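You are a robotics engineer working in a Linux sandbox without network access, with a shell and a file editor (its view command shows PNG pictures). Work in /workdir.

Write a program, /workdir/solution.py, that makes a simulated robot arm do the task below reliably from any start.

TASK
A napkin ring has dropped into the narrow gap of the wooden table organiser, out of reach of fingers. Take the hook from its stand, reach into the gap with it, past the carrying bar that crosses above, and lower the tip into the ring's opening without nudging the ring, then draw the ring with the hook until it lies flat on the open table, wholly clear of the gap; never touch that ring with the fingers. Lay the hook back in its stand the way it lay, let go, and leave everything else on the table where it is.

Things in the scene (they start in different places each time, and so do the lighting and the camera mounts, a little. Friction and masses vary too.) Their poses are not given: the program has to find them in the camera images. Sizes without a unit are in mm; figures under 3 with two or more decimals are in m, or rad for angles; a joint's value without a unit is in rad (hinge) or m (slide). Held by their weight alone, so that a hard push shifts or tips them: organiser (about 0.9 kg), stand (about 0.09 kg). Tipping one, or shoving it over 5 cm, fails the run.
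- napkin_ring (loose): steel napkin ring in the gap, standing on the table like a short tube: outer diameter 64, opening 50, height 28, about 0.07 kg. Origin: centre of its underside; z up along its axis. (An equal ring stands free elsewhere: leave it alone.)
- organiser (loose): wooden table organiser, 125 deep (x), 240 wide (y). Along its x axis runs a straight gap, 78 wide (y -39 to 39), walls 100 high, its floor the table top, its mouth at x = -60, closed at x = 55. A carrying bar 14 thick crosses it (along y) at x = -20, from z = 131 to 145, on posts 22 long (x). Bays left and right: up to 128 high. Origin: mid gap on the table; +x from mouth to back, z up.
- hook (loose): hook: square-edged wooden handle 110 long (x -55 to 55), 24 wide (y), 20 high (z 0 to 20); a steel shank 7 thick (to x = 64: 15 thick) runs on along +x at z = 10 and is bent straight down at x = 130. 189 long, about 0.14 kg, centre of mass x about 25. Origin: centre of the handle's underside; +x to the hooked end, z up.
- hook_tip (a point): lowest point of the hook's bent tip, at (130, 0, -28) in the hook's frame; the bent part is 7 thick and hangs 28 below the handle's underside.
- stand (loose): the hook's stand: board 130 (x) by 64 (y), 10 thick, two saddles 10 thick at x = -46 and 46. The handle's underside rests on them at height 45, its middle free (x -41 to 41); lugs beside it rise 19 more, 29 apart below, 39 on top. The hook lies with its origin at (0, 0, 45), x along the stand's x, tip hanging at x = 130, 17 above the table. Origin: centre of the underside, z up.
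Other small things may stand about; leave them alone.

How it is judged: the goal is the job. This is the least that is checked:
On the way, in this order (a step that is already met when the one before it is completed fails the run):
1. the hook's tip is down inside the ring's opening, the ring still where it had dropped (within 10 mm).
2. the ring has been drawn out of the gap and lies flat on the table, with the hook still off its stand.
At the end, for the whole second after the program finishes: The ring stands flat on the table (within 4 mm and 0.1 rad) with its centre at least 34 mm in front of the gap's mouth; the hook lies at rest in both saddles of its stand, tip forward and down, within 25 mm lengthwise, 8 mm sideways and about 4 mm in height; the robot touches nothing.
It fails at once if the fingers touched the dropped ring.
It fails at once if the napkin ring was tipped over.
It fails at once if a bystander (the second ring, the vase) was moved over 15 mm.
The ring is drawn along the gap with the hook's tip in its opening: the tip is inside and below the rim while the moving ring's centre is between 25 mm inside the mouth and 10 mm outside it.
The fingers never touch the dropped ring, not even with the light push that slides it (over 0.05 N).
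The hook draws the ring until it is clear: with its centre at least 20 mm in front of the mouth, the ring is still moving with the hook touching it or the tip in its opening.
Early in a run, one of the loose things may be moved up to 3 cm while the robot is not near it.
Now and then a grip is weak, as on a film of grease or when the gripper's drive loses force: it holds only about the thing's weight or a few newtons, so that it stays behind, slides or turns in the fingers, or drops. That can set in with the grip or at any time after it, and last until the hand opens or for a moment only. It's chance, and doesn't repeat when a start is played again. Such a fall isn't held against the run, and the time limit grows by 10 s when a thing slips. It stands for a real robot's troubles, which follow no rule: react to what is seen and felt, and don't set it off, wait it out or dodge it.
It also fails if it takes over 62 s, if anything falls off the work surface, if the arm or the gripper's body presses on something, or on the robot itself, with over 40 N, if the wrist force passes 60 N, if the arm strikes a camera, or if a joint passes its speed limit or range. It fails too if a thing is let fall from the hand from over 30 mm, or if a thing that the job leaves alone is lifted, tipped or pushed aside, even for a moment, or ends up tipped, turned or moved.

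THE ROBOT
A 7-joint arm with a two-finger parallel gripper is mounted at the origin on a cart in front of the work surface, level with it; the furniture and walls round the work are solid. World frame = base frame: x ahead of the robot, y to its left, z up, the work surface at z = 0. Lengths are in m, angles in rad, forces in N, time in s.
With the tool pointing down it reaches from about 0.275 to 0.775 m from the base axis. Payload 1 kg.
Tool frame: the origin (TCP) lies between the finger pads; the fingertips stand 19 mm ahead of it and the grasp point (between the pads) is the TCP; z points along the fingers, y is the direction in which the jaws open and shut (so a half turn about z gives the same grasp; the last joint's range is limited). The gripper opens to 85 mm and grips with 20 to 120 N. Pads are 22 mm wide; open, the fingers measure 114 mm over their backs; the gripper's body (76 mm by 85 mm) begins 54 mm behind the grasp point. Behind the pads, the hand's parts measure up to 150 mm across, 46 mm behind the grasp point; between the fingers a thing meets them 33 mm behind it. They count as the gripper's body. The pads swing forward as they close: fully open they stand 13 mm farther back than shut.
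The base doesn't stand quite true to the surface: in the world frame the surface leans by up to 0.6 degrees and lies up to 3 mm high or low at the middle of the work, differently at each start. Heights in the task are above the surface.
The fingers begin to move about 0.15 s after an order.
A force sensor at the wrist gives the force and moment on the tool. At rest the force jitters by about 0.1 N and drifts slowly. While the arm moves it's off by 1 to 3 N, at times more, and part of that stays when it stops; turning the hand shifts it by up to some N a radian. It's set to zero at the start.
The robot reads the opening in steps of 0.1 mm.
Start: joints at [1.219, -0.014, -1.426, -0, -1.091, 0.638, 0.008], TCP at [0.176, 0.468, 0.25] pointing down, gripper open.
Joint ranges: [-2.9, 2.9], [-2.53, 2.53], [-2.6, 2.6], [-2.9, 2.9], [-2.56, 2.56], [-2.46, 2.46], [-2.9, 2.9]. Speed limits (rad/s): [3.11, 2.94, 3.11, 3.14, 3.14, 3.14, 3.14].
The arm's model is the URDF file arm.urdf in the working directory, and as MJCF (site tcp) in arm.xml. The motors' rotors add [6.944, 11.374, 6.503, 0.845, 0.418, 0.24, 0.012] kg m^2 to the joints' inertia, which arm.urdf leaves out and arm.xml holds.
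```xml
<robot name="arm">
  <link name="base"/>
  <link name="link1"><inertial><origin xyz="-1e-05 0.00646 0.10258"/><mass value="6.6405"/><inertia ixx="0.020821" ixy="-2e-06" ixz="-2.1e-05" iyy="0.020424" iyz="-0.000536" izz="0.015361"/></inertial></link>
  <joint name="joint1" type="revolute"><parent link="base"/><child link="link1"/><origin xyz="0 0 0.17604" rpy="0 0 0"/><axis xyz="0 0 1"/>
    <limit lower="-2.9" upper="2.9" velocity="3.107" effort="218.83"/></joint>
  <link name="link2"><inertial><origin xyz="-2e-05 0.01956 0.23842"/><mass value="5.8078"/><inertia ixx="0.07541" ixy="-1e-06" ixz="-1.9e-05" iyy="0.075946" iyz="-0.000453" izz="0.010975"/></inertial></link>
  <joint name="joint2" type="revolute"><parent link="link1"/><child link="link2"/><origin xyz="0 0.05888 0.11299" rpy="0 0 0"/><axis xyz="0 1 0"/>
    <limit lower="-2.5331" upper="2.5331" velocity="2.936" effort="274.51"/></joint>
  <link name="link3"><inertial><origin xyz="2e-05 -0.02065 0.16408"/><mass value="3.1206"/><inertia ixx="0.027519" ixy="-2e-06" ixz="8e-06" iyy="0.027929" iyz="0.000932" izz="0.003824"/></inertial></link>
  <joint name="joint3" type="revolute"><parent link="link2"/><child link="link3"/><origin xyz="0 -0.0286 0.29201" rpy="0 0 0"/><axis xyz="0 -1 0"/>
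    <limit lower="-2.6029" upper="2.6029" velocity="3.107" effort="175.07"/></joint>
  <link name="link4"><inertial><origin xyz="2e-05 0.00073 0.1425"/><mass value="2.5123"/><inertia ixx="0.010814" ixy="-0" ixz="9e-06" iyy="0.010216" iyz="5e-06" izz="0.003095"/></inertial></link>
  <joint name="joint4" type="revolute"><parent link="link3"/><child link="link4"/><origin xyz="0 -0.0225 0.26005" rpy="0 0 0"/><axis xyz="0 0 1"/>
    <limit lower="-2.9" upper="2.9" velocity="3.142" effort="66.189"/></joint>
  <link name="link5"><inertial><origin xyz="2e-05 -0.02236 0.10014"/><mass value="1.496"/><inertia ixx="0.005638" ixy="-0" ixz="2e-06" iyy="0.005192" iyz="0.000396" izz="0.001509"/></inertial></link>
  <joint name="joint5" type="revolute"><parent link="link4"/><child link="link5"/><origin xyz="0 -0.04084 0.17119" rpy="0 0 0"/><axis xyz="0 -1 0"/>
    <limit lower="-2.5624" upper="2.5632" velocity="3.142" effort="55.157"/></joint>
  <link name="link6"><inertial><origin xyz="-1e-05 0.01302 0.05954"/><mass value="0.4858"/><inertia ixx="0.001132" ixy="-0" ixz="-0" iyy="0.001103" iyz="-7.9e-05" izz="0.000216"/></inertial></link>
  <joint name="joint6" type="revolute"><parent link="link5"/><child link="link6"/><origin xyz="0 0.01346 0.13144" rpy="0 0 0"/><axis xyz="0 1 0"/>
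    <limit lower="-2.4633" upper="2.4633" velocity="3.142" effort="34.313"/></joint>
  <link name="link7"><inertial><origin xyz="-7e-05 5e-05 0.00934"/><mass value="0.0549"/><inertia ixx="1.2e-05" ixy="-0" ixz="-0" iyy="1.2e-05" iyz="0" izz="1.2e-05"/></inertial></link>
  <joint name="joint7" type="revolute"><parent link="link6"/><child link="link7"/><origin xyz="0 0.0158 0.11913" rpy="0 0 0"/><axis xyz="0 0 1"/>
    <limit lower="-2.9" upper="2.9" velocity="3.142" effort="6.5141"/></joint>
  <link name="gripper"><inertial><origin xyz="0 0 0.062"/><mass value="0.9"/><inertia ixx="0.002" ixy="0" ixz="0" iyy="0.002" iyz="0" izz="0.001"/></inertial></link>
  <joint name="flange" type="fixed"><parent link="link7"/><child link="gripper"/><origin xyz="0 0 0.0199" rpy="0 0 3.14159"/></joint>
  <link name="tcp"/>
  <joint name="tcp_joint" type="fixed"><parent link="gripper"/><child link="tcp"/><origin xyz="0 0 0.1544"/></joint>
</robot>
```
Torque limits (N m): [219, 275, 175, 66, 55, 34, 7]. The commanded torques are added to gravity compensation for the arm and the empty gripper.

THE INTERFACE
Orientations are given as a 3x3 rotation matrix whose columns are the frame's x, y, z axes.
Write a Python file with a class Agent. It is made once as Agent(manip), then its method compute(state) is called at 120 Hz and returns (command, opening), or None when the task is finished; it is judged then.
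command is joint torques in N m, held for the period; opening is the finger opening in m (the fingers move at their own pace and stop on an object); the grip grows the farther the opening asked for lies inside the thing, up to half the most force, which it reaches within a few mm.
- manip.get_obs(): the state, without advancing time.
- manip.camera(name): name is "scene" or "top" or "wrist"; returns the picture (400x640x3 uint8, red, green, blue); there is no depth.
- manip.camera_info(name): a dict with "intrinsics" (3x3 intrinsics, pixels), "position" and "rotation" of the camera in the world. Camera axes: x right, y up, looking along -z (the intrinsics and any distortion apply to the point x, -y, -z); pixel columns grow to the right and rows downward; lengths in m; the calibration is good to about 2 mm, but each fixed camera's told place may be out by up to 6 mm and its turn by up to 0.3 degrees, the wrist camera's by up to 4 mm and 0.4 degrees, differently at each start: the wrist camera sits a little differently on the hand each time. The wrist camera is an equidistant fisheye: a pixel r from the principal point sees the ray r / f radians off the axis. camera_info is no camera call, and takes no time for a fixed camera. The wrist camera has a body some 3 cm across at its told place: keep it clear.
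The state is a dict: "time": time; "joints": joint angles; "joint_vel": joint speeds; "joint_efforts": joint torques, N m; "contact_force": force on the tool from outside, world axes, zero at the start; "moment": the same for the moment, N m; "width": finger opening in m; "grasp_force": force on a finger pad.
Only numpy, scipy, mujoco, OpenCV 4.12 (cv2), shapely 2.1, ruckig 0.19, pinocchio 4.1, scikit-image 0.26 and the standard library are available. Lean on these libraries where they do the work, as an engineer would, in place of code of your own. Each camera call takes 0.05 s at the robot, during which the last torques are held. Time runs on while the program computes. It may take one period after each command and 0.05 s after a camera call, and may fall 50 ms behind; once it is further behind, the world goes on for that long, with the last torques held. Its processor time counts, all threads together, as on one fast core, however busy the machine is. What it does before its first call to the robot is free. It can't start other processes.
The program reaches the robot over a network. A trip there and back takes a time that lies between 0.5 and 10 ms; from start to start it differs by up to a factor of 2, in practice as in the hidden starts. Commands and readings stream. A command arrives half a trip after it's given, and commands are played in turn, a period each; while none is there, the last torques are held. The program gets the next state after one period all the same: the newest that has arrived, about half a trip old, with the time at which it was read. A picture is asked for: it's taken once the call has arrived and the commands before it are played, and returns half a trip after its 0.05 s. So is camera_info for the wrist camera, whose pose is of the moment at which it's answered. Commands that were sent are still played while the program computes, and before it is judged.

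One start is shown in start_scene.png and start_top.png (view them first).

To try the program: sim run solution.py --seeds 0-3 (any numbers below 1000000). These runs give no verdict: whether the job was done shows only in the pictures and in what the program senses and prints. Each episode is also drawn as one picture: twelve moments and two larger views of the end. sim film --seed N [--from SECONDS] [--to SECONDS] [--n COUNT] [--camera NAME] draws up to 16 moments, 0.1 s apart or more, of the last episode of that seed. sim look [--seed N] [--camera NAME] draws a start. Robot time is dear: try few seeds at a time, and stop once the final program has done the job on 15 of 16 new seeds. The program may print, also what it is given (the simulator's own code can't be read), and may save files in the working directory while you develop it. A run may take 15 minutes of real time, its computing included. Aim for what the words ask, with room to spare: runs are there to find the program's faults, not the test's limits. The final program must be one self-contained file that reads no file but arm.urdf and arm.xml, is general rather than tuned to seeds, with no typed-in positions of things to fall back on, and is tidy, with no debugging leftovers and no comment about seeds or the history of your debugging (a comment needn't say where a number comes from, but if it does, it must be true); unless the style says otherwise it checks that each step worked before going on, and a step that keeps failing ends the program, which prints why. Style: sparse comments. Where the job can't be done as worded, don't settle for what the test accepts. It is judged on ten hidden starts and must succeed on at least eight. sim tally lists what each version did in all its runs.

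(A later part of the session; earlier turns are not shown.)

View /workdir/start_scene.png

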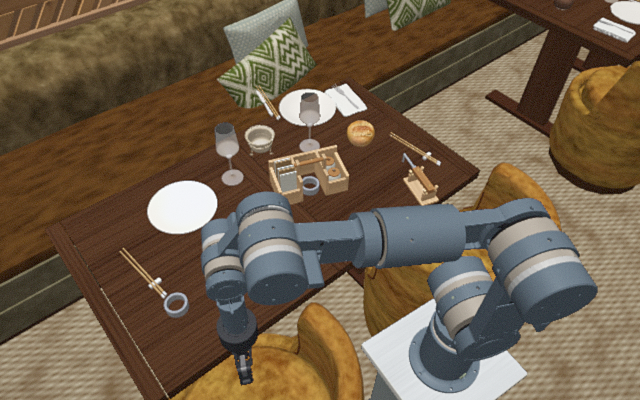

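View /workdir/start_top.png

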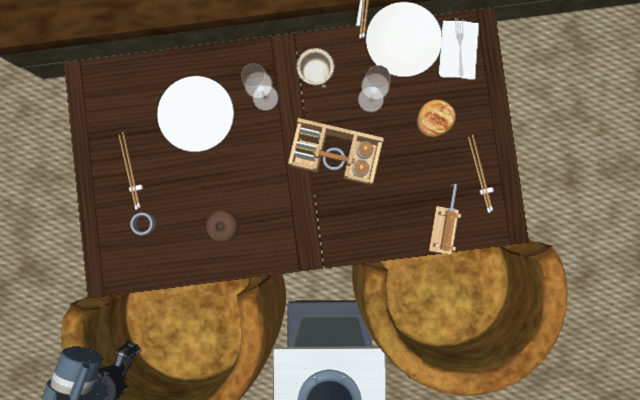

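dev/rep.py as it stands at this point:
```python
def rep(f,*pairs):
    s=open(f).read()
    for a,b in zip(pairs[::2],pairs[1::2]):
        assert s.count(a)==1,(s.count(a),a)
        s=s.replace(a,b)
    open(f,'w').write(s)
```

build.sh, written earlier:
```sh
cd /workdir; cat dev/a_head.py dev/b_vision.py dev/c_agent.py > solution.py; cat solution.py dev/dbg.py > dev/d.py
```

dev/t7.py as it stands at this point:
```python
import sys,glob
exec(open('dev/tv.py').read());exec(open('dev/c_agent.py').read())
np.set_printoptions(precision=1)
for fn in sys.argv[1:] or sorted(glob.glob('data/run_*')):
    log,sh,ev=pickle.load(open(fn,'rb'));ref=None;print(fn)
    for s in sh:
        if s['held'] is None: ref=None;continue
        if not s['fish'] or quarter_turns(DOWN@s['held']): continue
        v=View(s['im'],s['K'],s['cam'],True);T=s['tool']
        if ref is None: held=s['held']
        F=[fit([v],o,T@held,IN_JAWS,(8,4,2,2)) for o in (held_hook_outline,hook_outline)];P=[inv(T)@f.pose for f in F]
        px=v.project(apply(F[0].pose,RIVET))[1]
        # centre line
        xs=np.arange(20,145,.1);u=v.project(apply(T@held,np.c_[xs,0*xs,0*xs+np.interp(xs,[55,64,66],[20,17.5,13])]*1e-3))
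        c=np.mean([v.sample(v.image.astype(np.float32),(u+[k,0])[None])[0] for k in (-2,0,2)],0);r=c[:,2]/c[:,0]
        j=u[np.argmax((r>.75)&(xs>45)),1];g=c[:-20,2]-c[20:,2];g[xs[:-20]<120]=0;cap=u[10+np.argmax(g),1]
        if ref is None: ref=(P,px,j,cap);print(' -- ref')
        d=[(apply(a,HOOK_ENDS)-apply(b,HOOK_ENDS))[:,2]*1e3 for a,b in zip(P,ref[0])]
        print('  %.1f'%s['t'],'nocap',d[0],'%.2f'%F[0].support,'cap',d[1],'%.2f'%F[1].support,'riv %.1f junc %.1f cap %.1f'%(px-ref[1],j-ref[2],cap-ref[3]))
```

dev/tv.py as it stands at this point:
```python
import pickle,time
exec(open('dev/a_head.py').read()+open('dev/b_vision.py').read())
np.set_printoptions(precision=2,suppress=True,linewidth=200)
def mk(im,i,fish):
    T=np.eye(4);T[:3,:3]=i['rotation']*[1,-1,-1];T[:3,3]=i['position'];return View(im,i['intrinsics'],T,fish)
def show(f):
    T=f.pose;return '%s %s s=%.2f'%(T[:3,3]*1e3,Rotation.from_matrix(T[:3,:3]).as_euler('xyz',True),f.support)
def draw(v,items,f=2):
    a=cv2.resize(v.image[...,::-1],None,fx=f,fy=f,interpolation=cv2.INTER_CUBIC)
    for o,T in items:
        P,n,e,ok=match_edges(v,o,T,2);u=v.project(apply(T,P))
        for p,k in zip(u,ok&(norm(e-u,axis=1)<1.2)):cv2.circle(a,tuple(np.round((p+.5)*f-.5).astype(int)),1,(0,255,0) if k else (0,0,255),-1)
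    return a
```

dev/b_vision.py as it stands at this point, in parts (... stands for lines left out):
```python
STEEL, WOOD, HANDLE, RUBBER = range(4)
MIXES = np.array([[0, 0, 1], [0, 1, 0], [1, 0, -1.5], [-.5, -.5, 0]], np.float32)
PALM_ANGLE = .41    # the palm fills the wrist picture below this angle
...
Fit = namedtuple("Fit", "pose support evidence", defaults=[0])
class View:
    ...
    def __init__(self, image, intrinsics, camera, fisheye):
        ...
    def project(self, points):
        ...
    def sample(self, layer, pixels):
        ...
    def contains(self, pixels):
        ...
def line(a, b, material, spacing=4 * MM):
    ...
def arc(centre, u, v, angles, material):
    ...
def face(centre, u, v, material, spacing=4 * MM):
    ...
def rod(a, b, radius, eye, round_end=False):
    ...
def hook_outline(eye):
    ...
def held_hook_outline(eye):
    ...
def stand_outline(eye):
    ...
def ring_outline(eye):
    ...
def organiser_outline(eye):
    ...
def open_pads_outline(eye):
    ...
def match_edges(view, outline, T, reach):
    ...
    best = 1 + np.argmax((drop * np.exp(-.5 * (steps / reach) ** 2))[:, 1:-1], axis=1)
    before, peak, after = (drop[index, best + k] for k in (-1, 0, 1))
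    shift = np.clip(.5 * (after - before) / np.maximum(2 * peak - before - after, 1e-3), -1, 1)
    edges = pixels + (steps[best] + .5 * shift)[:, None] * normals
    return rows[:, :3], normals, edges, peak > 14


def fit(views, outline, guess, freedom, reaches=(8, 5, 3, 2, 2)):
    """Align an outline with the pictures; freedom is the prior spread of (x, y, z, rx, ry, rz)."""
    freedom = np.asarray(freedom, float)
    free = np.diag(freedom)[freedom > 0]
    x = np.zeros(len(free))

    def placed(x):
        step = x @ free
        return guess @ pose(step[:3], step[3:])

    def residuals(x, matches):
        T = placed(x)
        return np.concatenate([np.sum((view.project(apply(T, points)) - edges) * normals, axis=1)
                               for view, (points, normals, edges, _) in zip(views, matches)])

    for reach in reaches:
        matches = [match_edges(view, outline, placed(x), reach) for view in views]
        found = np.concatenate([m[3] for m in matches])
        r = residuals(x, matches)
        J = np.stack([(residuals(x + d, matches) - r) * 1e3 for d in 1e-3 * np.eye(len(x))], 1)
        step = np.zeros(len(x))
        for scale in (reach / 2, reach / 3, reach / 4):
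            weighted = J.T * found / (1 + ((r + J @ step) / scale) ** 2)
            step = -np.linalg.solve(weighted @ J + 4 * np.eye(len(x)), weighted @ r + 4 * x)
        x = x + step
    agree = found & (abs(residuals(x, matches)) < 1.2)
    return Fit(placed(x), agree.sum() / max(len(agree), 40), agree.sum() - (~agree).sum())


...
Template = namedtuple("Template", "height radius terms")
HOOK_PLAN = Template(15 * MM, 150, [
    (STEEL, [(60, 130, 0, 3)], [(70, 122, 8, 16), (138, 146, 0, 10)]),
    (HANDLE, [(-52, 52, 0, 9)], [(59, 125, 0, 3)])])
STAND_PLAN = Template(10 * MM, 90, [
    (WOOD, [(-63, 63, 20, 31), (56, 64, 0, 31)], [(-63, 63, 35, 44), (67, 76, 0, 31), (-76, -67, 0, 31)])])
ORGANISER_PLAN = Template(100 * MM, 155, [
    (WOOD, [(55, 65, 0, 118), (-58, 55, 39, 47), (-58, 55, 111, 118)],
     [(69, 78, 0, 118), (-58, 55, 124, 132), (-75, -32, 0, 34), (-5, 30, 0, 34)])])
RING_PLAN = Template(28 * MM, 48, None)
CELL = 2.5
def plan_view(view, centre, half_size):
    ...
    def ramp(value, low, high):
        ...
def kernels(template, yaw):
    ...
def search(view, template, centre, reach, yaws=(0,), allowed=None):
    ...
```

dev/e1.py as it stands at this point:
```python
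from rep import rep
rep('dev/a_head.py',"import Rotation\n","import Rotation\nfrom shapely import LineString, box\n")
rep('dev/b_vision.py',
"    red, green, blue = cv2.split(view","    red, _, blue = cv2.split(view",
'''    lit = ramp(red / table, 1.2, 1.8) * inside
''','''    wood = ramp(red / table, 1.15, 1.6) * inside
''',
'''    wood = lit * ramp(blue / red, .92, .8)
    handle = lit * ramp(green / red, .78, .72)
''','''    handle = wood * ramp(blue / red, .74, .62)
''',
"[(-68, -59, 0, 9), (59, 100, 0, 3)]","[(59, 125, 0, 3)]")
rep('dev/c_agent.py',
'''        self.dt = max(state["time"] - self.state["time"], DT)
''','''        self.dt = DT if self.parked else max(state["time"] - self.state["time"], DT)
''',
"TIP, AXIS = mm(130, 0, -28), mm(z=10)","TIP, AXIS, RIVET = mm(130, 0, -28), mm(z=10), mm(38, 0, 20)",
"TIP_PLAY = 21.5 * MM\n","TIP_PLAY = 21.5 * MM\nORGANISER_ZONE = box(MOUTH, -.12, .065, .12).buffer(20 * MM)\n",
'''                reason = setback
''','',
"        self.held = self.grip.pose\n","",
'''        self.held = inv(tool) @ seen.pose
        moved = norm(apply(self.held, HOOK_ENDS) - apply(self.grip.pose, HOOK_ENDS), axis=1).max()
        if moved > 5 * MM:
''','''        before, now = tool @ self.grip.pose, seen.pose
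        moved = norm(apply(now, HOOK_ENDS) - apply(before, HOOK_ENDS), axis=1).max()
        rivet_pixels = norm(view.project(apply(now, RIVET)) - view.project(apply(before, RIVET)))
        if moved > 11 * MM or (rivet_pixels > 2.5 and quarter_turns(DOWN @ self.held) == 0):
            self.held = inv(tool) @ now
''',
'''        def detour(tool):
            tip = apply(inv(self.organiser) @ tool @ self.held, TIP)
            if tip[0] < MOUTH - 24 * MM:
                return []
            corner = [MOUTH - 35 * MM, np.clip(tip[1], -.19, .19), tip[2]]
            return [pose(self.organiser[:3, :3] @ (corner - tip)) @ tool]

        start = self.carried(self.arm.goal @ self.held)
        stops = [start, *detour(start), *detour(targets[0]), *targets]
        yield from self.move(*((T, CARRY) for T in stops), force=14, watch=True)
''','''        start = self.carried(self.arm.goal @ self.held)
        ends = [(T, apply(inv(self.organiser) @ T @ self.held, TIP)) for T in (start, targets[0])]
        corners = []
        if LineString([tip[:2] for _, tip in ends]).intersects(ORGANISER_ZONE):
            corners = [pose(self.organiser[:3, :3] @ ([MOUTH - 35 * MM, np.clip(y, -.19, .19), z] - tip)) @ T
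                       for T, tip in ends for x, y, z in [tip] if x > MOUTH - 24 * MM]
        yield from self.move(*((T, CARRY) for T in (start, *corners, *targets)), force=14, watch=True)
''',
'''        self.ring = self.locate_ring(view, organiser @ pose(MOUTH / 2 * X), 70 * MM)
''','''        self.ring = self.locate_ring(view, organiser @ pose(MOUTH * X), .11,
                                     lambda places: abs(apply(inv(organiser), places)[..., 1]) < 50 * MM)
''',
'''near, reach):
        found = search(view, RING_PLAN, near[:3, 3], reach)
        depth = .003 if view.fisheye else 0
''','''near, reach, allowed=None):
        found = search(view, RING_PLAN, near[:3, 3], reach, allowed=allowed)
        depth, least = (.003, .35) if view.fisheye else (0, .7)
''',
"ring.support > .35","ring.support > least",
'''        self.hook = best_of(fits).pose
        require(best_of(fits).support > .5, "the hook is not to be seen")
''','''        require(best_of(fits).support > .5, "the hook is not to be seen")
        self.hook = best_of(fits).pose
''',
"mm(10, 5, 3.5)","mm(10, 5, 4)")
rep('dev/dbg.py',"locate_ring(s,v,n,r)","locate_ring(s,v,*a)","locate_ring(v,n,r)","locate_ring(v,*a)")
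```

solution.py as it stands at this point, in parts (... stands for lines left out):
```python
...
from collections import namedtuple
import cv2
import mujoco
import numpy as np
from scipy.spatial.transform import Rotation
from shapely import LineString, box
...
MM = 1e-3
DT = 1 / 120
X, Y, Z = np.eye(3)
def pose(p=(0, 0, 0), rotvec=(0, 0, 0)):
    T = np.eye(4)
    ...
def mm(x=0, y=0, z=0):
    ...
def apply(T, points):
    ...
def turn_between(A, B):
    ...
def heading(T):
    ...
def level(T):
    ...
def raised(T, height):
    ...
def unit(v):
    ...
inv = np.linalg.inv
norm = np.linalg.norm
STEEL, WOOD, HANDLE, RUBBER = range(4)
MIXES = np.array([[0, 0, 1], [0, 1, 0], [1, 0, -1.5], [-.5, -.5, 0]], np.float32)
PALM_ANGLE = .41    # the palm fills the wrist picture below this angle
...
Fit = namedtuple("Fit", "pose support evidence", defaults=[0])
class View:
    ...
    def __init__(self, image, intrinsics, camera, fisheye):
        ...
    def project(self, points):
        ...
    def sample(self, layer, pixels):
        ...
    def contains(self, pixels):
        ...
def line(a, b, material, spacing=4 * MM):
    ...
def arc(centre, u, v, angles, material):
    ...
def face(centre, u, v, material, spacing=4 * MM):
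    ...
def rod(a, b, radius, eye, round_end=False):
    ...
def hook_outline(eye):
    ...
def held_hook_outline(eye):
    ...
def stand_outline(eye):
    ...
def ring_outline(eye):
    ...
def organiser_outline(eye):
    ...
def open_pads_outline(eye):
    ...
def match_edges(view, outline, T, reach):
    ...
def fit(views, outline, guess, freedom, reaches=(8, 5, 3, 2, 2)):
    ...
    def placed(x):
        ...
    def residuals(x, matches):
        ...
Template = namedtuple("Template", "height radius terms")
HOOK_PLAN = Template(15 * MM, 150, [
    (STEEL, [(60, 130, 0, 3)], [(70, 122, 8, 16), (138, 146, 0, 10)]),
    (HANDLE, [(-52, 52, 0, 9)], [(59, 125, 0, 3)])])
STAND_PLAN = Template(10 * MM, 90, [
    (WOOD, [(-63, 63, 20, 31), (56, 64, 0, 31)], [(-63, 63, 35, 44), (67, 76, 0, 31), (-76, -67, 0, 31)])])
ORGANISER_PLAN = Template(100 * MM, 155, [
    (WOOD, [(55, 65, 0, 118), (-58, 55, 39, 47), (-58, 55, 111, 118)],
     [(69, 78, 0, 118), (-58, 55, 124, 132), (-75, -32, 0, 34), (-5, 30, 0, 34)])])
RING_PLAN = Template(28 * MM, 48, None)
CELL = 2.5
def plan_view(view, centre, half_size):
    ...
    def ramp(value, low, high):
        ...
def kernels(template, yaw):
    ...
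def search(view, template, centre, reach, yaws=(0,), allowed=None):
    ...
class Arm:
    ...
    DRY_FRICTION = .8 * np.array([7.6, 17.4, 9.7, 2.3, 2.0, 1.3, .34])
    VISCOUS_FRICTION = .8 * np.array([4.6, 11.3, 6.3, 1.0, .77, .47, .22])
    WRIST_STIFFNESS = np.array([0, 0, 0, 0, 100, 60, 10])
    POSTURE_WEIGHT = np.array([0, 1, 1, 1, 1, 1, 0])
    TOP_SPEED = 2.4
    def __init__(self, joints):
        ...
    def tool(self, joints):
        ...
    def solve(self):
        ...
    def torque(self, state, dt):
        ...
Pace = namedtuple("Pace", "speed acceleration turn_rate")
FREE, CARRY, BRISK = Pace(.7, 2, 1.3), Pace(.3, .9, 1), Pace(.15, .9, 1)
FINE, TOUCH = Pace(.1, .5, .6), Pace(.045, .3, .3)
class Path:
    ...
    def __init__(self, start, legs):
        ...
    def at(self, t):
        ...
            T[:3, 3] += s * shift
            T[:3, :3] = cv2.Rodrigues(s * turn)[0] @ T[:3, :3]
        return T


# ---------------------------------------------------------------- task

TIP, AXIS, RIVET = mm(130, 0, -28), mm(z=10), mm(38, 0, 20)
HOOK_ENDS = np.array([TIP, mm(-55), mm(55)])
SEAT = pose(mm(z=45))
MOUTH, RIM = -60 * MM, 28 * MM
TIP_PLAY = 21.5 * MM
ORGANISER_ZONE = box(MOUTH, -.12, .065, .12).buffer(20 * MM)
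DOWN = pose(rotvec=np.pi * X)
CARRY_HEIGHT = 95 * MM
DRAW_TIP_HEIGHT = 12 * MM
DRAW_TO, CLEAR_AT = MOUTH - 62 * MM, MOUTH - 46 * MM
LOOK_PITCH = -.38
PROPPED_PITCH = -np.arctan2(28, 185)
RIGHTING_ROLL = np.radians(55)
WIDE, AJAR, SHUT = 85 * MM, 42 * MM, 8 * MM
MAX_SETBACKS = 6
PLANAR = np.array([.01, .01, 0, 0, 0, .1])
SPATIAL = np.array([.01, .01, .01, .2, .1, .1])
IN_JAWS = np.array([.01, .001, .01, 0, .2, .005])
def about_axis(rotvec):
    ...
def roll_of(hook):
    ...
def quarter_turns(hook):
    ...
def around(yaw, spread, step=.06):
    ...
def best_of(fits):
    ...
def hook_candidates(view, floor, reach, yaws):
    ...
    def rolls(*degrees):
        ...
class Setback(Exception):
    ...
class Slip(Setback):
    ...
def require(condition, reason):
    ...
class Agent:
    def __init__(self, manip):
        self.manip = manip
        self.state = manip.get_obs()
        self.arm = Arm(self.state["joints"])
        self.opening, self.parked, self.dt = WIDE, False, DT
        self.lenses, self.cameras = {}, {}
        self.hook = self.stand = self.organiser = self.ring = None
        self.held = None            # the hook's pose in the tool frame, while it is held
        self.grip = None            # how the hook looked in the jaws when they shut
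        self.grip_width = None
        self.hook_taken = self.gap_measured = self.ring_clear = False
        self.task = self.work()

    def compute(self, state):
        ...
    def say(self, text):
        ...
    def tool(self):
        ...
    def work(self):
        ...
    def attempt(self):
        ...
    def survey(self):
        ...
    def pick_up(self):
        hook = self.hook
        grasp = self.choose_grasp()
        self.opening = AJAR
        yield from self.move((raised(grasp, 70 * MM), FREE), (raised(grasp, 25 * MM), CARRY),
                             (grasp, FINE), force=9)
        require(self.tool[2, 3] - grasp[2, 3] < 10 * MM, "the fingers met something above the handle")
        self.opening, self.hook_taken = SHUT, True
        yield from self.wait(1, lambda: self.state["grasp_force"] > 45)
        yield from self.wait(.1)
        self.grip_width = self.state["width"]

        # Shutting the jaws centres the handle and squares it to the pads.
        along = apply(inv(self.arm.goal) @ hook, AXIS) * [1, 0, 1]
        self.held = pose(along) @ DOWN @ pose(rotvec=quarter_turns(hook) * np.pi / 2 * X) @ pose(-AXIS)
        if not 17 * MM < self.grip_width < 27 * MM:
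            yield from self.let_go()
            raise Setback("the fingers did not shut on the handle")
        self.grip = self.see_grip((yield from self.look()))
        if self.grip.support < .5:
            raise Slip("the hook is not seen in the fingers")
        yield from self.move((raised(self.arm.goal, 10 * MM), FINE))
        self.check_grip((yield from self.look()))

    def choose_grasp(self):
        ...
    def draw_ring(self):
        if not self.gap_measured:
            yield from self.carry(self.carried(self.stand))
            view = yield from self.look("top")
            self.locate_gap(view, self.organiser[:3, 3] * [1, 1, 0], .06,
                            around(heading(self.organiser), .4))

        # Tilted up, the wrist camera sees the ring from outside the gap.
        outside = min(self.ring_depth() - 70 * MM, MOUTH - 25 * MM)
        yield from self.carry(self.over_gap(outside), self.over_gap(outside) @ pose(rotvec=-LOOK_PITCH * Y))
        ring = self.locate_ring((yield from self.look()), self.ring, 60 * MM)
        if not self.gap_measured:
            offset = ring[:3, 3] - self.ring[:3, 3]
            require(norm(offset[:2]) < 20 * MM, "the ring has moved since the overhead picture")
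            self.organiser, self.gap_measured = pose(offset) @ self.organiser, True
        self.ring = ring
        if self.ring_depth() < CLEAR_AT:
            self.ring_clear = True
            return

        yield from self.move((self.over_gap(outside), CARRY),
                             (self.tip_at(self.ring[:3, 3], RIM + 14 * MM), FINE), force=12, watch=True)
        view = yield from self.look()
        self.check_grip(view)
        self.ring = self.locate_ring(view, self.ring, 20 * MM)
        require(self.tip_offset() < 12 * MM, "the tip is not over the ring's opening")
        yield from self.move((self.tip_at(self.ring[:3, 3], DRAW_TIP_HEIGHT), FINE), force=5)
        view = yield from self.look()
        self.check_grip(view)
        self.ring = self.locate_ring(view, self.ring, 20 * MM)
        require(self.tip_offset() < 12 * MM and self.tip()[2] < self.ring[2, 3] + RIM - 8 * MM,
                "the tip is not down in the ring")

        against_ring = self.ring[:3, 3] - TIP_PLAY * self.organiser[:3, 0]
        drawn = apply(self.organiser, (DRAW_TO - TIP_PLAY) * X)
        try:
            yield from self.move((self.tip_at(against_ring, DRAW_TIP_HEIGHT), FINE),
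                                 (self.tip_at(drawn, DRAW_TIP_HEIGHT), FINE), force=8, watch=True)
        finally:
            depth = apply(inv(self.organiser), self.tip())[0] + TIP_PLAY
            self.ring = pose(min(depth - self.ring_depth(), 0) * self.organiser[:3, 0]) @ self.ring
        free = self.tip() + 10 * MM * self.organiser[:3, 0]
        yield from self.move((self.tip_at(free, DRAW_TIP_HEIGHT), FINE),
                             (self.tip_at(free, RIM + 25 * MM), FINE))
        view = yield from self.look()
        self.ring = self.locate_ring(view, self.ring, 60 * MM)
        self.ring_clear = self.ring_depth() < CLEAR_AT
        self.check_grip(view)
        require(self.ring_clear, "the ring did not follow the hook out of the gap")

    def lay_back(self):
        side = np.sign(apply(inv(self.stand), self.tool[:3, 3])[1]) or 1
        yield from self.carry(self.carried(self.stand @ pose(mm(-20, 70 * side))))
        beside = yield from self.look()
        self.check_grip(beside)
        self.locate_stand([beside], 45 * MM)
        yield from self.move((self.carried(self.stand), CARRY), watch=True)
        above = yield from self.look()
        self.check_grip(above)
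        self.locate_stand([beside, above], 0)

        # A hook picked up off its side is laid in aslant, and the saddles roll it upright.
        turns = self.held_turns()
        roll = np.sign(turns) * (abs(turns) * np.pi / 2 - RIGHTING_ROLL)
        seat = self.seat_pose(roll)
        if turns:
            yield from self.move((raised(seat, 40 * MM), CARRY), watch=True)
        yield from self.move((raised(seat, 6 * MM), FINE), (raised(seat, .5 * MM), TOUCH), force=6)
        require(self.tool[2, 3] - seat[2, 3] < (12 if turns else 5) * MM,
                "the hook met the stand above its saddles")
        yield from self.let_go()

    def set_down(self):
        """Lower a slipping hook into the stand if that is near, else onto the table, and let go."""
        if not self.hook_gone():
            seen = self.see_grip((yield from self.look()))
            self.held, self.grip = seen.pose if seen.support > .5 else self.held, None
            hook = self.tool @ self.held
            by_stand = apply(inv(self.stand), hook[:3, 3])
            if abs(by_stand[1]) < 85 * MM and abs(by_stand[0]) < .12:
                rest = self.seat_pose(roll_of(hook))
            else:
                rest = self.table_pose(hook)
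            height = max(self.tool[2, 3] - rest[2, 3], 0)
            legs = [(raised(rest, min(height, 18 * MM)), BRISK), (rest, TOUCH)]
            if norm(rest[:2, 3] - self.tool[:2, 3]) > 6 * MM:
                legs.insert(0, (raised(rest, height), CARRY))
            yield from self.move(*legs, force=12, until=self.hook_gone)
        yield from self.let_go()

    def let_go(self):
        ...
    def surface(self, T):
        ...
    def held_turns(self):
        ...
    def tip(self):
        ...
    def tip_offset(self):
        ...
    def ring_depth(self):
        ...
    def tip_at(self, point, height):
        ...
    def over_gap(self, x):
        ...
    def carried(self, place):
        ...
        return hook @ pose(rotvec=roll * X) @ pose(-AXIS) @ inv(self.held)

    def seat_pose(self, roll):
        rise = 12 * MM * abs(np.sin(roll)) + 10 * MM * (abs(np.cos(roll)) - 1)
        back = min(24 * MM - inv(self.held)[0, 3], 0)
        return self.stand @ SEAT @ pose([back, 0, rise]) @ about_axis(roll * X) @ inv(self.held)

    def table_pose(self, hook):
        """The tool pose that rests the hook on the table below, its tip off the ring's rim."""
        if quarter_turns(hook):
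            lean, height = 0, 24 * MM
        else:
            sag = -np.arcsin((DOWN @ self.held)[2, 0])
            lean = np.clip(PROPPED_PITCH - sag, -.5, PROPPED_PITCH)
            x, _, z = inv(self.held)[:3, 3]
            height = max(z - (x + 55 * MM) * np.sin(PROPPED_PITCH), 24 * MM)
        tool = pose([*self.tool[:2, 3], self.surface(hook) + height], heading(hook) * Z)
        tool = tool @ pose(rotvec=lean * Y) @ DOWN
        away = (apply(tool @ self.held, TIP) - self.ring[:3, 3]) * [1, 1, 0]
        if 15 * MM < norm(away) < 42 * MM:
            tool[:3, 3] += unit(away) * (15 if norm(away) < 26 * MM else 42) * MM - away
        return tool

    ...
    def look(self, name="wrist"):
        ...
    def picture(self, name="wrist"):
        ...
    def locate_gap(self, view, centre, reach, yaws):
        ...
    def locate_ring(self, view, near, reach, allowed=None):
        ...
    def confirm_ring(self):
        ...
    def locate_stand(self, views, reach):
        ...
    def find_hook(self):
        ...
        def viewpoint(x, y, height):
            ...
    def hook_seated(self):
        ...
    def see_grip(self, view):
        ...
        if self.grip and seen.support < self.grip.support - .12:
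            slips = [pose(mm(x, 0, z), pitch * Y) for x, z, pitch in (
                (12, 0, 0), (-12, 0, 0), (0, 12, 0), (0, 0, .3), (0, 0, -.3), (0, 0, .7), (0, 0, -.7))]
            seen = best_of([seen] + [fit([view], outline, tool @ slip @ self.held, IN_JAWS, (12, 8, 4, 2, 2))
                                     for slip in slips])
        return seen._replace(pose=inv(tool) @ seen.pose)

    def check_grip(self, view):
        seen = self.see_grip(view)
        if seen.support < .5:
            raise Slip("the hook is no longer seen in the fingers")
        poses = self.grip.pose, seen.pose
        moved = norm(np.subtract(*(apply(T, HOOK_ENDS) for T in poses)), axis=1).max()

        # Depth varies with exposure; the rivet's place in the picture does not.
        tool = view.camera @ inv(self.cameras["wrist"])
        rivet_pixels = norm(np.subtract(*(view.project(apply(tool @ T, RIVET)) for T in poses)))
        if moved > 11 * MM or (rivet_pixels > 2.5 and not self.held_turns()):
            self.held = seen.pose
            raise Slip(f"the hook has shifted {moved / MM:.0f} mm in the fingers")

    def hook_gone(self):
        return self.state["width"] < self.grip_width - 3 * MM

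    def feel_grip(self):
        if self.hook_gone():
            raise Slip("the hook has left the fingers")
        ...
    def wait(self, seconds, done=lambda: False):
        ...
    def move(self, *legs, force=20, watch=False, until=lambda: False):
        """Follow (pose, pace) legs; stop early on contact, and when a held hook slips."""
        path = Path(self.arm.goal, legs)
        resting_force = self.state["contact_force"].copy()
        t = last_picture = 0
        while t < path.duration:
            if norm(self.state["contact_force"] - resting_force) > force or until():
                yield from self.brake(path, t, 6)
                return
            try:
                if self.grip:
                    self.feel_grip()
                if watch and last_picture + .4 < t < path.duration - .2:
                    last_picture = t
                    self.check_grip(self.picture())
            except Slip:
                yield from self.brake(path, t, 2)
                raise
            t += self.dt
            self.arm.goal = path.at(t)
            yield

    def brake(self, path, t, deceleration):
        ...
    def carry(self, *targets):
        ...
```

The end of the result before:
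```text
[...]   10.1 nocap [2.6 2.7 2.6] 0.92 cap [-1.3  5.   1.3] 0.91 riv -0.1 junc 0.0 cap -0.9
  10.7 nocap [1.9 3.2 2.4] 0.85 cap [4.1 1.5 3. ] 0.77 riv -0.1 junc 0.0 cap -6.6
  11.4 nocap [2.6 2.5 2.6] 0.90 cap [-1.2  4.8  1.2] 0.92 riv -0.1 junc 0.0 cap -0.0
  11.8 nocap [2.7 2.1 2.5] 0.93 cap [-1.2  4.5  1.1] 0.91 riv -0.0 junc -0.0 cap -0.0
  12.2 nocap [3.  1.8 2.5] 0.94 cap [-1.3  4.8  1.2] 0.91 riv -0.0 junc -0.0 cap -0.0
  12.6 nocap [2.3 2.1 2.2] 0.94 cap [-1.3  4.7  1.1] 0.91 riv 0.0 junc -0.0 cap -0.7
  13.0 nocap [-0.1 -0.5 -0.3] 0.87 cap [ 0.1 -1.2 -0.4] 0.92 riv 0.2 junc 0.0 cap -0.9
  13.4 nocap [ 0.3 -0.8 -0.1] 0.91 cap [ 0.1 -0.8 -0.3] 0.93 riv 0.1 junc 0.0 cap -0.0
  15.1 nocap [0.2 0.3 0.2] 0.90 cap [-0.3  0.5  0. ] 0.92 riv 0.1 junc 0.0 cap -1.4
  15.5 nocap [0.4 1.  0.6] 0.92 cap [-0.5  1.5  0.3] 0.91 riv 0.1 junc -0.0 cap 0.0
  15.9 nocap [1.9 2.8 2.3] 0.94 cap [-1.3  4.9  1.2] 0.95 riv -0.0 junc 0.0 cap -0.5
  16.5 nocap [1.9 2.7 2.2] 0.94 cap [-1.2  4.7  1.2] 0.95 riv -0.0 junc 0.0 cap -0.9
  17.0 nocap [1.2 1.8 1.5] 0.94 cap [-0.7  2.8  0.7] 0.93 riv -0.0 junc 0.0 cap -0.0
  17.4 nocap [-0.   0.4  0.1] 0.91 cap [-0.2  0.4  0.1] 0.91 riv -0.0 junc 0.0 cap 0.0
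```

```bash
cd /workdir; cat > dev/t8.py <<'E'
import pickle,numpy as np,glob
np.set_printoptions(precision=3,suppress=True)
for fn in ['data/p1.pkl']+glob.glob('data/run_*'):
    log=pickle.load(open(fn,'rb'))[0]
    g=np.array([l['grasp_force'] for l in log]);F=np.array([l['contact_force'] for l in log]);M=np.array([l['moment'] for l in log])
    for i in np.where((g[:-1]>50)&(g[1:]<=50))[0]:
        a=slice(i-12,i);b=slice(i+8,i+16);dF=F[a].mean(0)-F[b].mean(0);dM=M[a].mean(0)-M[b].mean(0);R=log[i]['T'][:3,:3]
        if -2<dF[2]<-.8: print(fn,'%.1f'%log[i]['time'],dF,R.T@dM,'com ahead of tcp %.1f'%(-(R.T@dM)[1]/-dF[2]*1e3))
    # at rest, held aloft vs. at rest before the grip
    t=np.array([l['time'] for l in log]);i=np.argmax(g>50)
    if 'run' in fn:
        v=np.array([abs(l['joint_vel']).max() for l in log]);k=[j for j in range(i+40,i+160) if v[j]<.02 and F[j,2]<2]
        a=slice(i-25,i-4);dF=F[k].mean(0)-F[a].mean(0);dM=M[k].mean(0)-M[a].mean(0);R=log[i]['T'][:3,:3];print('   lift',fn,len(k),dF,'%.1f'%(-(R.T@dM)[1]/-dF[2]*1e3))
E
python dev/t8.py
```

```text
data/p1.pkl 24.1 [-0.107 -0.051 -1.835] [-0.015  0.027 -0.   ] com ahead of tcp -14.7
   lift data/run_508849.pkl 49 [ 0.068 -0.024 -1.744] -12.2
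   lift data/run_502914.pkl 17 [ 0.009  0.053 -1.416] -7.3
   lift data/run_511198.pkl 18 [ 0.028 -0.127 -1.206] -11.4
   lift data/run_515112.pkl 43 [ 0.15  -0.037 -1.526] -14.6
   lift data/run_537284.pkl 49 [-0.016  0.015 -1.568] -10.4
data/run_507723.pkl 6.2 [ 0.023 -0.435 -1.008] [0.019 0.002 0.001] com ahead of tcp -2.1
data/run_507723.pkl 19.6 [ 0.082 -0.024 -1.508] [ 0.001  0.012 -0.001] com ahead of tcp -8.0
   lift data/run_507723.pkl 52 [ 0.132 -0.128 -1.676] -13.2
   lift data/run_538703.pkl 28 [ 0.078 -0.036 -0.153] 47.4
```

```bash
cd /workdir; cat > dev/e7.py <<'E'
from rep import rep
s=open('dev/c_agent.py').read()
def between(a,b): return s[s.index(a):s.index(b)]
rep('dev/b_vision.py','''def fit(views''','''def grip_marks(view, hook):
    """Picture rows of the front rivet and of the ferrule's root, which exposure does not shift."""
    marks = (arc(mm(38, 0, 20), mm(3), mm(y=3), np.r_[-.3, 0, .3, np.pi + np.r_[-.3, 0, .3]], WOOD),
             line(mm(55, 3, 17.4), mm(55, -3, 17.4), STEEL, MM))
    edges = [match_edges(view, lambda eye: mark, hook, 5)[2] for mark in marks]
    return np.array([e[:, 1].mean() if len(e) else 0 for e in edges])


def fit(views''')
rep('dev/c_agent.py',
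between("    def check_grip","    def hook_gone"),'''    def check_grip(self, view):
        seen = self.see_grip(view)
        if seen.support < .5:
            raise Slip("the hook is no longer seen in the fingers")
        moved = norm(apply(seen.pose, HOOK_ENDS) - apply(self.grip.pose, HOOK_ENDS), axis=1).max()
        marks_moved = abs(self.see_marks(view) - self.marks).max() > 1.5
        if moved > 11 * MM or (marks_moved and not self.held_turns()):
            self.held = seen.pose
            raise Slip(f"the hook has shifted about {moved / MM:.0f} mm in the fingers")

    def see_marks(self, view):
        return grip_marks(view, view.camera @ inv(self.cameras["wrist"]) @ self.grip.pose)

''',
"TIP, AXIS, RIVET = mm(130, 0, -28), mm(z=10), mm(38, 0, 20)","TIP, AXIS = mm(130, 0, -28), mm(z=10)",
'''        self.grip = self.see_grip((yield from self.look()))
''','''        view = yield from self.look()
        self.grip = self.see_grip(view)
        self.marks = self.see_marks(view)
''',
"        self.grip = None            # how","        self.grip = self.marks = None  # how",
"self.held = None            # the","self.held = None               # the",
'''            if abs(by_stand[1]) < 85 * MM and abs(by_stand[0]) < .12:
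                rest = self.seat_pose(roll_of(hook))
            else:
                rest = self.table_pose(hook)
            height = max(self.tool[2, 3] - rest[2, 3], 0)
            legs = [(raised(rest, min(height, 18 * MM)), BRISK), (rest, TOUCH)]
            if norm(rest[:2, 3] - self.tool[:2, 3]) > 6 * MM:
                legs.insert(0, (raised(rest, height), CARRY))
            yield from self.move(*legs, force=12, until=self.hook_gone)
''','''            start, legs = self.arm.goal, []
            if abs(by_stand[1]) < 14 * MM and abs(by_stand[0]) < 35 * MM:
                rest = self.seat_pose(roll_of(hook))
            elif abs(by_stand[1]) < 90 * MM and abs(by_stand[0]) < .2:
                start = raised(start, 25 * MM)
                legs.append((start, CARRY))
                rest = self.table_pose(self.beside_stand(100 * MM))
            else:
                rest = self.table_pose(start)
            height = max(start[2, 3] - rest[2, 3], 0)
            if norm(rest[:2, 3] - start[:2, 3]) > 6 * MM:
                legs.append((raised(rest, height), CARRY))
            legs += [(raised(rest, min(height, 18 * MM)), BRISK), (rest, TOUCH)]
            yield from self.move(*legs, force=12, until=self.hook_gone)
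''',
"into the stand if that is near,","into the stand if that is below,",
'''    def table_pose(self, hook):
        """The tool pose that rests the hook on the table below, its tip off the ring's rim."""
        if quarter_turns(hook):
''','''    def beside_stand(self, distance):
        """A carrying pose on the organiser's side of the stand, well short of the organiser."""
        side = np.sign(apply(inv(self.stand), self.organiser[:3, 3])[1])
        tool = self.carried(self.stand @ pose([-20 * MM, side * distance, 0]))
        x, y, _ = apply(inv(self.organiser) @ tool @ self.held, TIP)
        back = max(x - (MOUTH - 35 * MM), 0) if abs(y) < .165 else 0
        return pose(-back * self.organiser[:3, 0]) @ tool

    def table_pose(self, above):
        """The tool pose below another that rests the hook on the table, its tip off the ring's rim."""
        if self.held_turns():
''',
"pose([*self.tool[:2, 3], self.surface(hook) + height], heading(hook) * Z)","pose([*above[:2, 3], self.surface(above) + height], heading(above) * Z)",
'''        side = np.sign(apply(inv(self.stand), self.tool[:3, 3])[1]) or 1
        yield from self.carry(self.carried(self.stand @ pose(mm(-20, 70 * side))))
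''','''        yield from self.carry(self.beside_stand(70 * MM))
''',
"        yield from self.move((self.carried(self.stand), CARRY), watch=True)\n","        yield from self.carry(self.carried(self.stand))\n",
'''            yield from self.carry(self.carried(self.stand))
            view = yield from self.look("top")
''','''            yield from self.carry(self.carried(self.stand))
            self.check_grip((yield from self.look()))
            view = yield from self.look("top")
''',
"last_picture + .4 <","last_picture + .3 <")
E
PYTHONPATH=dev python dev/e7.py; sh dev/build.sh; cat > dev/t7.py <<'E'
import sys,glob
exec(open('dev/tv.py').read());exec(open('dev/c_agent.py').read())
np.set_printoptions(precision=1)
for fn in sys.argv[1:] or sorted(glob.glob('data/run_*')):
    log,sh,ev=pickle.load(open(fn,'rb'));ref=None;o=''
    for s in sh:
        if s['held'] is None: ref=None;continue
        if not s['fish']: continue
        v=View(s['im'],s['K'],s['cam'],True);T=s['tool']
        if ref is None: held=s['held']
        tn=quarter_turns(DOWN@held)
        f=fit([v],hook_outline if tn else held_hook_outline,T@held,IN_JAWS,(8,4,2,2));P=inv(T)@f.pose
        if ref is None: ref=(P,grip_marks(v,f.pose));o+='\n  %.1f turns %d:'%(s['t'],tn)
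        o+=' %.0f/%.1f'%(norm(apply(P,HOOK_ENDS)-apply(ref[0],HOOK_ENDS),axis=1).max()*1e3,abs(grip_marks(v,T@ref[0])-ref[1]).max())+('' if f.support>.8 else '(%.2f)'%f.support)
    print(fn,o)
E
OMP_NUM_THREADS=1 python dev/t7.py
```

```text
data/run_502914.pkl 
  6.3 turns 0: 0/0.0 1/0.1 0/0.1 3/0.1 3/0.1 1/0.0 3/0.1 3/0.1 0/0.1 1/0.1 3/0.1 2/0.0 1/0.2 1/0.2 3/0.0 3/0.0 3/0.1 0/0.1 4/0.1
  18.7 turns 0: 0/0.0 0/0.0 0/0.0 1/0.0 5/0.2 1/0.0 1/0.1 1/0.0 5/0.2 0/0.0 1/0.0 1/0.0 1/0.0 0/0.0 1/0.0 4/0.2 5/0.2 5/0.2 5/0.2 4/0.2 3/0.1 2/0.0 1/0.0 0/0.0 3/0.1 3/0.1
  35.2 turns 0: 0/0.0 0/0.1 1/0.1 2/0.0 2/0.0 2/0.0 2/0.1 1/0.1 3/0.1 3/0.0 2/0.2 2/0.0 3/0.1 3/0.0 1/0.2 2/0.0 2/0.1
data/run_507723.pkl 
  5.5 turns 0: 0/0.0 1/0.0 2/0.2 5/0.2 3/0.2 1/0.1 1/0.1 1/0.1 3/0.0 1/0.1 1/0.1 4/0.1 5/0.1 5/0.1 4/0.1 5/0.1 6/0.1 5/0.2 2/0.2 2/0.2 0/0.1 1/0.1 1/0.0 4/0.1 3/0.1 4/0.1 1/0.0 1/0.0
data/run_508849.pkl 
  5.3 turns 0: 0/0.0 7/2.3 15/3.4 27/4.0
  11.6 turns 0: 0/0.0 0/0.0 2/0.1 2/0.1 1/0.0 2/0.2 3/0.1 4/0.1 3/0.1 2/0.2 2/0.1
  20.6 turns 0: 0/0.0 0/0.2 1/0.3 2/0.3 7/0.4 6/0.5
  27.8 turns 0: 0/0.0 8/2.4 8/3.1 13/3.0
  34.1 turns 0: 0/0.0 1/0.1 3/0.1 0/0.1 4/0.1 5/0.2 5/0.1 2/0.0 4/0.2 5/0.2 4/0.2 4/0.2 5/0.2 4/0.2 4/0.2 0/0.1 0/0.1 2/0.1 2/0.1 4/0.2 7/2.3 7/2.3
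data/run_511198.pkl 
  5.4 turns 2: 0/0.0 1/2.9(0.80) 1/2.2(0.78) 1/1.8 0/4.6(0.77) 1/3.4(0.79) 1/3.1(0.78) 1/1.7(0.76) 3/3.5(0.78)
  15.3 turns 2: 0/0.0(0.78) 0/1.3(0.78) 1/0.9(0.72) 0/0.8(0.76) 1/1.4(0.67) 0/1.0(0.70) 0/1.4(0.71) 0/1.0(0.74) 0/1.1(0.72)
  25.4 turns -1: 0/0.0 0/0.0 0/0.0 0/0.4 0/0.0 0/0.0 0/0.0 0/0.5 0/0.5
  35.3 turns 2: 0/0.0 0/3.0 0/1.0(0.79) 1/3.6(0.80) 2/3.4(0.80) 0/0.8(0.78) 0/1.1(0.78) 2/1.8(0.76) 4/1.8(0.77)
  45.3 turns 2: 0/0.0(0.77) 0/1.3(0.76) 2/1.0(0.72) 1/3.1(0.73) 1/2.7(0.70) 2/2.2(0.72) 1/1.3(0.70) 2/1.5(0.72) 2/2.5(0.71)
  55.4 turns -1: 0/0.0 0/0.0 0/0.0 0/0.3 0/0.0 0/0.0 0/0.0 0/0.5 1/0.4
data/run_515112.pkl 
  5.1 turns 0: 0/0.0 1/0.1 1/0.1 2/0.1 1/0.1 2/0.2 2/0.2 2/0.1 3/0.2 2/0.1 3/0.1 2/0.2 2/0.1 2/0.1 2/0.1 2/0.1 1/0.1 1/0.2 1/0.2 2/0.2 2/0.2 2/0.1 2/0.1 2/0.1 1/0.0 0/0.0
data/run_537284.pkl 
  5.1 turns 0: 0/0.0 1/0.0 1/0.0 3/0.2 2/0.2 0/0.0 4/0.1 4/0.2 2/0.1 3/0.2 3/0.2 3/0.2 3/0.2 3/0.2 3/0.2 3/0.2 1/0.2 1/0.2 0/0.1 1/0.1 3/0.2 3/0.2 2/0.2 0/0.0
data/run_538703.pkl 
  4.8 turns 0: 0/0.0
  9.4 turns 0: 0/0.0 1/0.0 2/0.0 1/0.1 1/0.0 0/0.1 1/0.1 1/0.1 0/0.1 1/0.1 1/0.1 3/0.1 2/0.1 3/0.1 2/0.1 3/0.1 2/0.0 1/0.1 1/0.1 0/0.1 1/0.0 2/0.0 1/0.1 2/0.1 2/0.1 1/0.0 1/0.0
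```

```bash
cd /workdir; sed -i 's/- self.marks).max() > 1.5/- self.marks).max() > 1.3/' dev/c_agent.py; sh dev/build.sh; rm data/run_5029* data/run_511198.pkl; sim run dev/d.py --seeds 10-15 | grep -v " ring \[" | cut -c1-170
```

```text
seed 10: ran (22.39 s, 0.79 s of it while the program computed)
  peaks (forces smoothed over 0.04 s; joint_speed as a share of its limit): {'wrist_N': 10.4, 'joint_speed': 0.35}
  printed:
      0.1 s: survey cam [  74.     1.6 -124.3] hook [491.8 350.3  45. ] [0.  0.  9.9] org [719.3 -33.5   0. ] [  0.    0.  -12.3] depth -6
      2.9 s: found [490.3 347.8  46.8] [1.6 0.4 9.9] stand [490.4 347.8   1.8] [0.  0.  9.8] rel [-0.1  0.   0. ] [1.6 0.4 0.1]
      5.2 s: held [23.  -0.  10.1] [-180.    -1.9   -0. ] sup 0.93
     18.8 s: let go f [1.2 0.4 0.2] rel [-0.  -0.4  0.8] [-0.1  0.   0.1]
     21.0 s: found [490.3 348.   46.9] [1.7 0.5 9.9] stand [490.3 347.7   1.8] [0.  0.  9.9] rel [-0.   0.3  0. ] [ 1.7  0.5 -0. ]
     21.0 s: done: the ring is clear of the gap and the hook lies in its stand
    data/run_526110.pkl track max 3.6
seed 11: ran (22.97 s, 0.78 s of it while the program computed)
  peaks (forces smoothed over 0.04 s; joint_speed as a share of its limit): {'wrist_N': 9.67, 'joint_speed': 0.68}
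  printed:
      0.1 s: survey cam [  74.8   -1.9 -123.7] hook [ 466.5 -288.8   45. ] [  0.   0. -11.] org [685.5  -0.    0. ] [  0.    0.  -16.2] depth -10
      3.4 s: found [ 473.2 -289.8   41.9] [  0.5   0.  -10.7] stand [ 474.  -290.2   -3.1] [  0.    0.  -10.7] rel [-0.8  0.3  0. ] [0.5 0.  0. ]
      5.7 s: held [22.6 -0.1 11.2] [180.   -0.4   0. ] sup 0.92
     19.2 s: let go f [-1.3  1.1 -1.2] rel [-0.4 -0.3  0.7] [-0.   0.1  0.3]
     21.4 s: found [ 473.9 -290.4   41.9] [  0.1   0.1 -10.6] stand [ 474.  -290.2   -3.1] [  0.    0.  -10.8] rel [-0.1 -0.2 -0. ] [0.1 0.1 0.1]
     21.6 s: done: the ring is clear of the gap and the hook lies in its stand
    data/run_499604.pkl track max 6.3
seed 12: ran (21.87 s, 0.81 s of it while the program computed)
  peaks (forces smoothed over 0.04 s; joint_speed as a share of its limit): {'wrist_N': 8.92, 'joint_speed': 0.33}
  printed:
      0.1 s: survey cam [  70.4   -0.6 -120.5] hook [519.3 344.8  45. ] [  0.    0.  -10.8] org [697.  58.   0.] [  0.    0.  -11.2] depth -1
      3.3 s: found [518.4 341.8  42.9] [  0.8  -0.8 -11.2] stand [518.8 341.4  -2.1] [  0.    0.  -11.1] rel [-0.5  0.3  0. ] [ 0.8 -0.8 -0.1]
      5.6 s: held [22.6  0.1 10.2] [180.   -1.5   0.1] sup 0.93
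     18.2 s: let go f [-1.9  0.9  7. ] rel [ 0.2 -0.4  1. ] [-0.1 -0.   0.1]
     20.3 s: found [519.1 341.3  42.9] [  0.8  -0.9 -11.3] stand [518.8 341.4  -2.1] [  0.    0.  -11.2] rel [ 0.3 -0.  -0. ] [ 0.8 -0.9 -0.1]
     20.5 s: done: the ring is clear of the gap and the hook lies in its stand
    data/run_499957.pkl track max 3.1
seed 13: ran (26.36 s, 1.18 s of it while the program computed)
  peaks (forces smoothed over 0.04 s; joint_speed as a share of its limit): {'wrist_N': 10.56, 'joint_speed': 0.35}
  printed:
      0.1 s: survey cam [  71.8   -2.8 -121.2] hook [528.4 353.3  45. ] [  0.    0.  -14.1] org [725.1  45.9   0. ] [ 0.   0.  -8.2] depth -18
      3.5 s: found [520.  348.3  45.5] [ -0.1  -0.3 -14.2] stand [520.5 348.1   0.5] [  0.    0.  -14.3] rel [-0.5  0.1  0. ] [-0.1 -0.3  0.1]
      5.5 s: the grip on the hook has lost its force; gripping it anew
      5.8 s: let go f [ 2.2  1.9 -0.2] rel [-0.4 -0.1 -0.4] [-0.1  0.   0.2]
      7.9 s: found [520.6 347.7  45.5] [  0.7  -0.3 -14.1] stand [520.4 348.1   0.5] [  0.    0.  -14.3] rel [ 0.4 -0.3 -0. ] [ 0.7 -0.3  0.2]
     10.2 s: held [23.3  0.1 11.2] [180.   -0.7   0.2] sup 0.93
     22.7 s: let go f [1.6 1.1 2.5] rel [ 0.1 -0.3  0.8] [-0.  -0.   0.1]
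     24.8 s: found [520.2 347.8  45.4] [  0.3  -0.4 -14.6] stand [520.6 348.    0.5] [  0.    0.  -14.4] rel [-0.3 -0.4 -0.1] [ 0.3 -0.4 -0.3]
     24.9 s: done: the ring is clear of the gap and the hook lies in its stand
    data/run_536704.pkl track max 3.3
seed 14: ran (22.17 s, 0.95 s of it while the program computed)
  peaks (forces smoothed over 0.04 s; joint_speed as a share of its limit): {'wrist_N': 10.31, 'joint_speed': 0.65}
  printed:
      0.1 s: survey cam [  73.4   -1.8 -122.1] hook [ 502.5 -308.6   45. ] [0. 0. 6.] org [712.9  -9.7   0. ] [ 0.   0.  12.7] depth -7
      3.6 s: found [ 502.9 -313.6   45.1] [ 0.  -0.1  6. ] stand [ 503.3 -313.7    0.1] [0.  0.  6.1] rel [-0.4  0.1  0. ] [ 0.  -0.1 -0.1]
      5.9 s: held [23.  -0.1 11.1] [-180.    -2.4   -0.1] sup 0.98
     18.5 s: let go f [ 0.2  0.2 -1. ] rel [-0.   0.5  0.7] [ 0.1  0.  -0.2]
     20.6 s: found [ 503.4 -312.9   45. ] [-0.2 -0.1  6. ] stand [ 503.4 -313.7    0.1] [0.  0.  6.1] rel [ 0.1  0.8 -0.1] [-0.2 -0.1 -0.1]
     20.8 s: done: the ring is clear of the gap and the hook lies in its stand
    data/run_497433.pkl track max 6.3
seed 15: ran (24.32 s, 1.22 s of it while the program computed)
  peaks (forces smoothed over 0.04 s; joint_speed as a share of its limit): {'wrist_N': 14.15, 'joint_speed': 0.66}
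  printed:
      0.1 s: survey cam [  70.9    2.7 -120.7] hook [ 500.5 -336.5   45. ] [ 0.   0.  -4.7] org [711.3  39.9   0. ] [  0.    0.  -15.6] depth -16
      3.9 s: found [ 497.9 -340.9   40. ] [-2.1  0.4 -4.4] stand [ 498.4 -339.6   -5. ] [ 0.   0.  -4.5] rel [-0.4 -1.3  0. ] [-2.1  0.4  0.1]
      6.1 s: held [22.   0.1 11.4] [-180.    -1.2   -0.2] sup 0.92
     20.5 s: let go f [ 1.1 -1.5  0.1] rel [-0.3 -0.2  0.8] [-0.   0.1 -0. ]
     22.7 s: found [ 498.5 -339.5   39.9] [-1.   0.3 -4.7] stand [ 498.5 -339.6   -5. ] [ 0.   0.  -4.5] rel [-0.   0.  -0.1] [-1.   0.3 -0.3]
     22.9 s: done: the ring is clear of the gap and the hook lies in its stand
    data/run_505306.pkl track max 6.3
seed 10 drawn, picture: /workdir/pics/film_18_10.png
seed 11 drawn, picture: /workdir/pics/film_18_11.png
seed 12 drawn, picture: /workdir/pics/film_18_12.png
seed 13 drawn, picture: /workdir/pics/film_18_13.png
seed 14 drawn, picture: /workdir/pics/film_18_14.png
seed 15 drawn, picture: /workdir/pics/film_18_15.png
6 run
```

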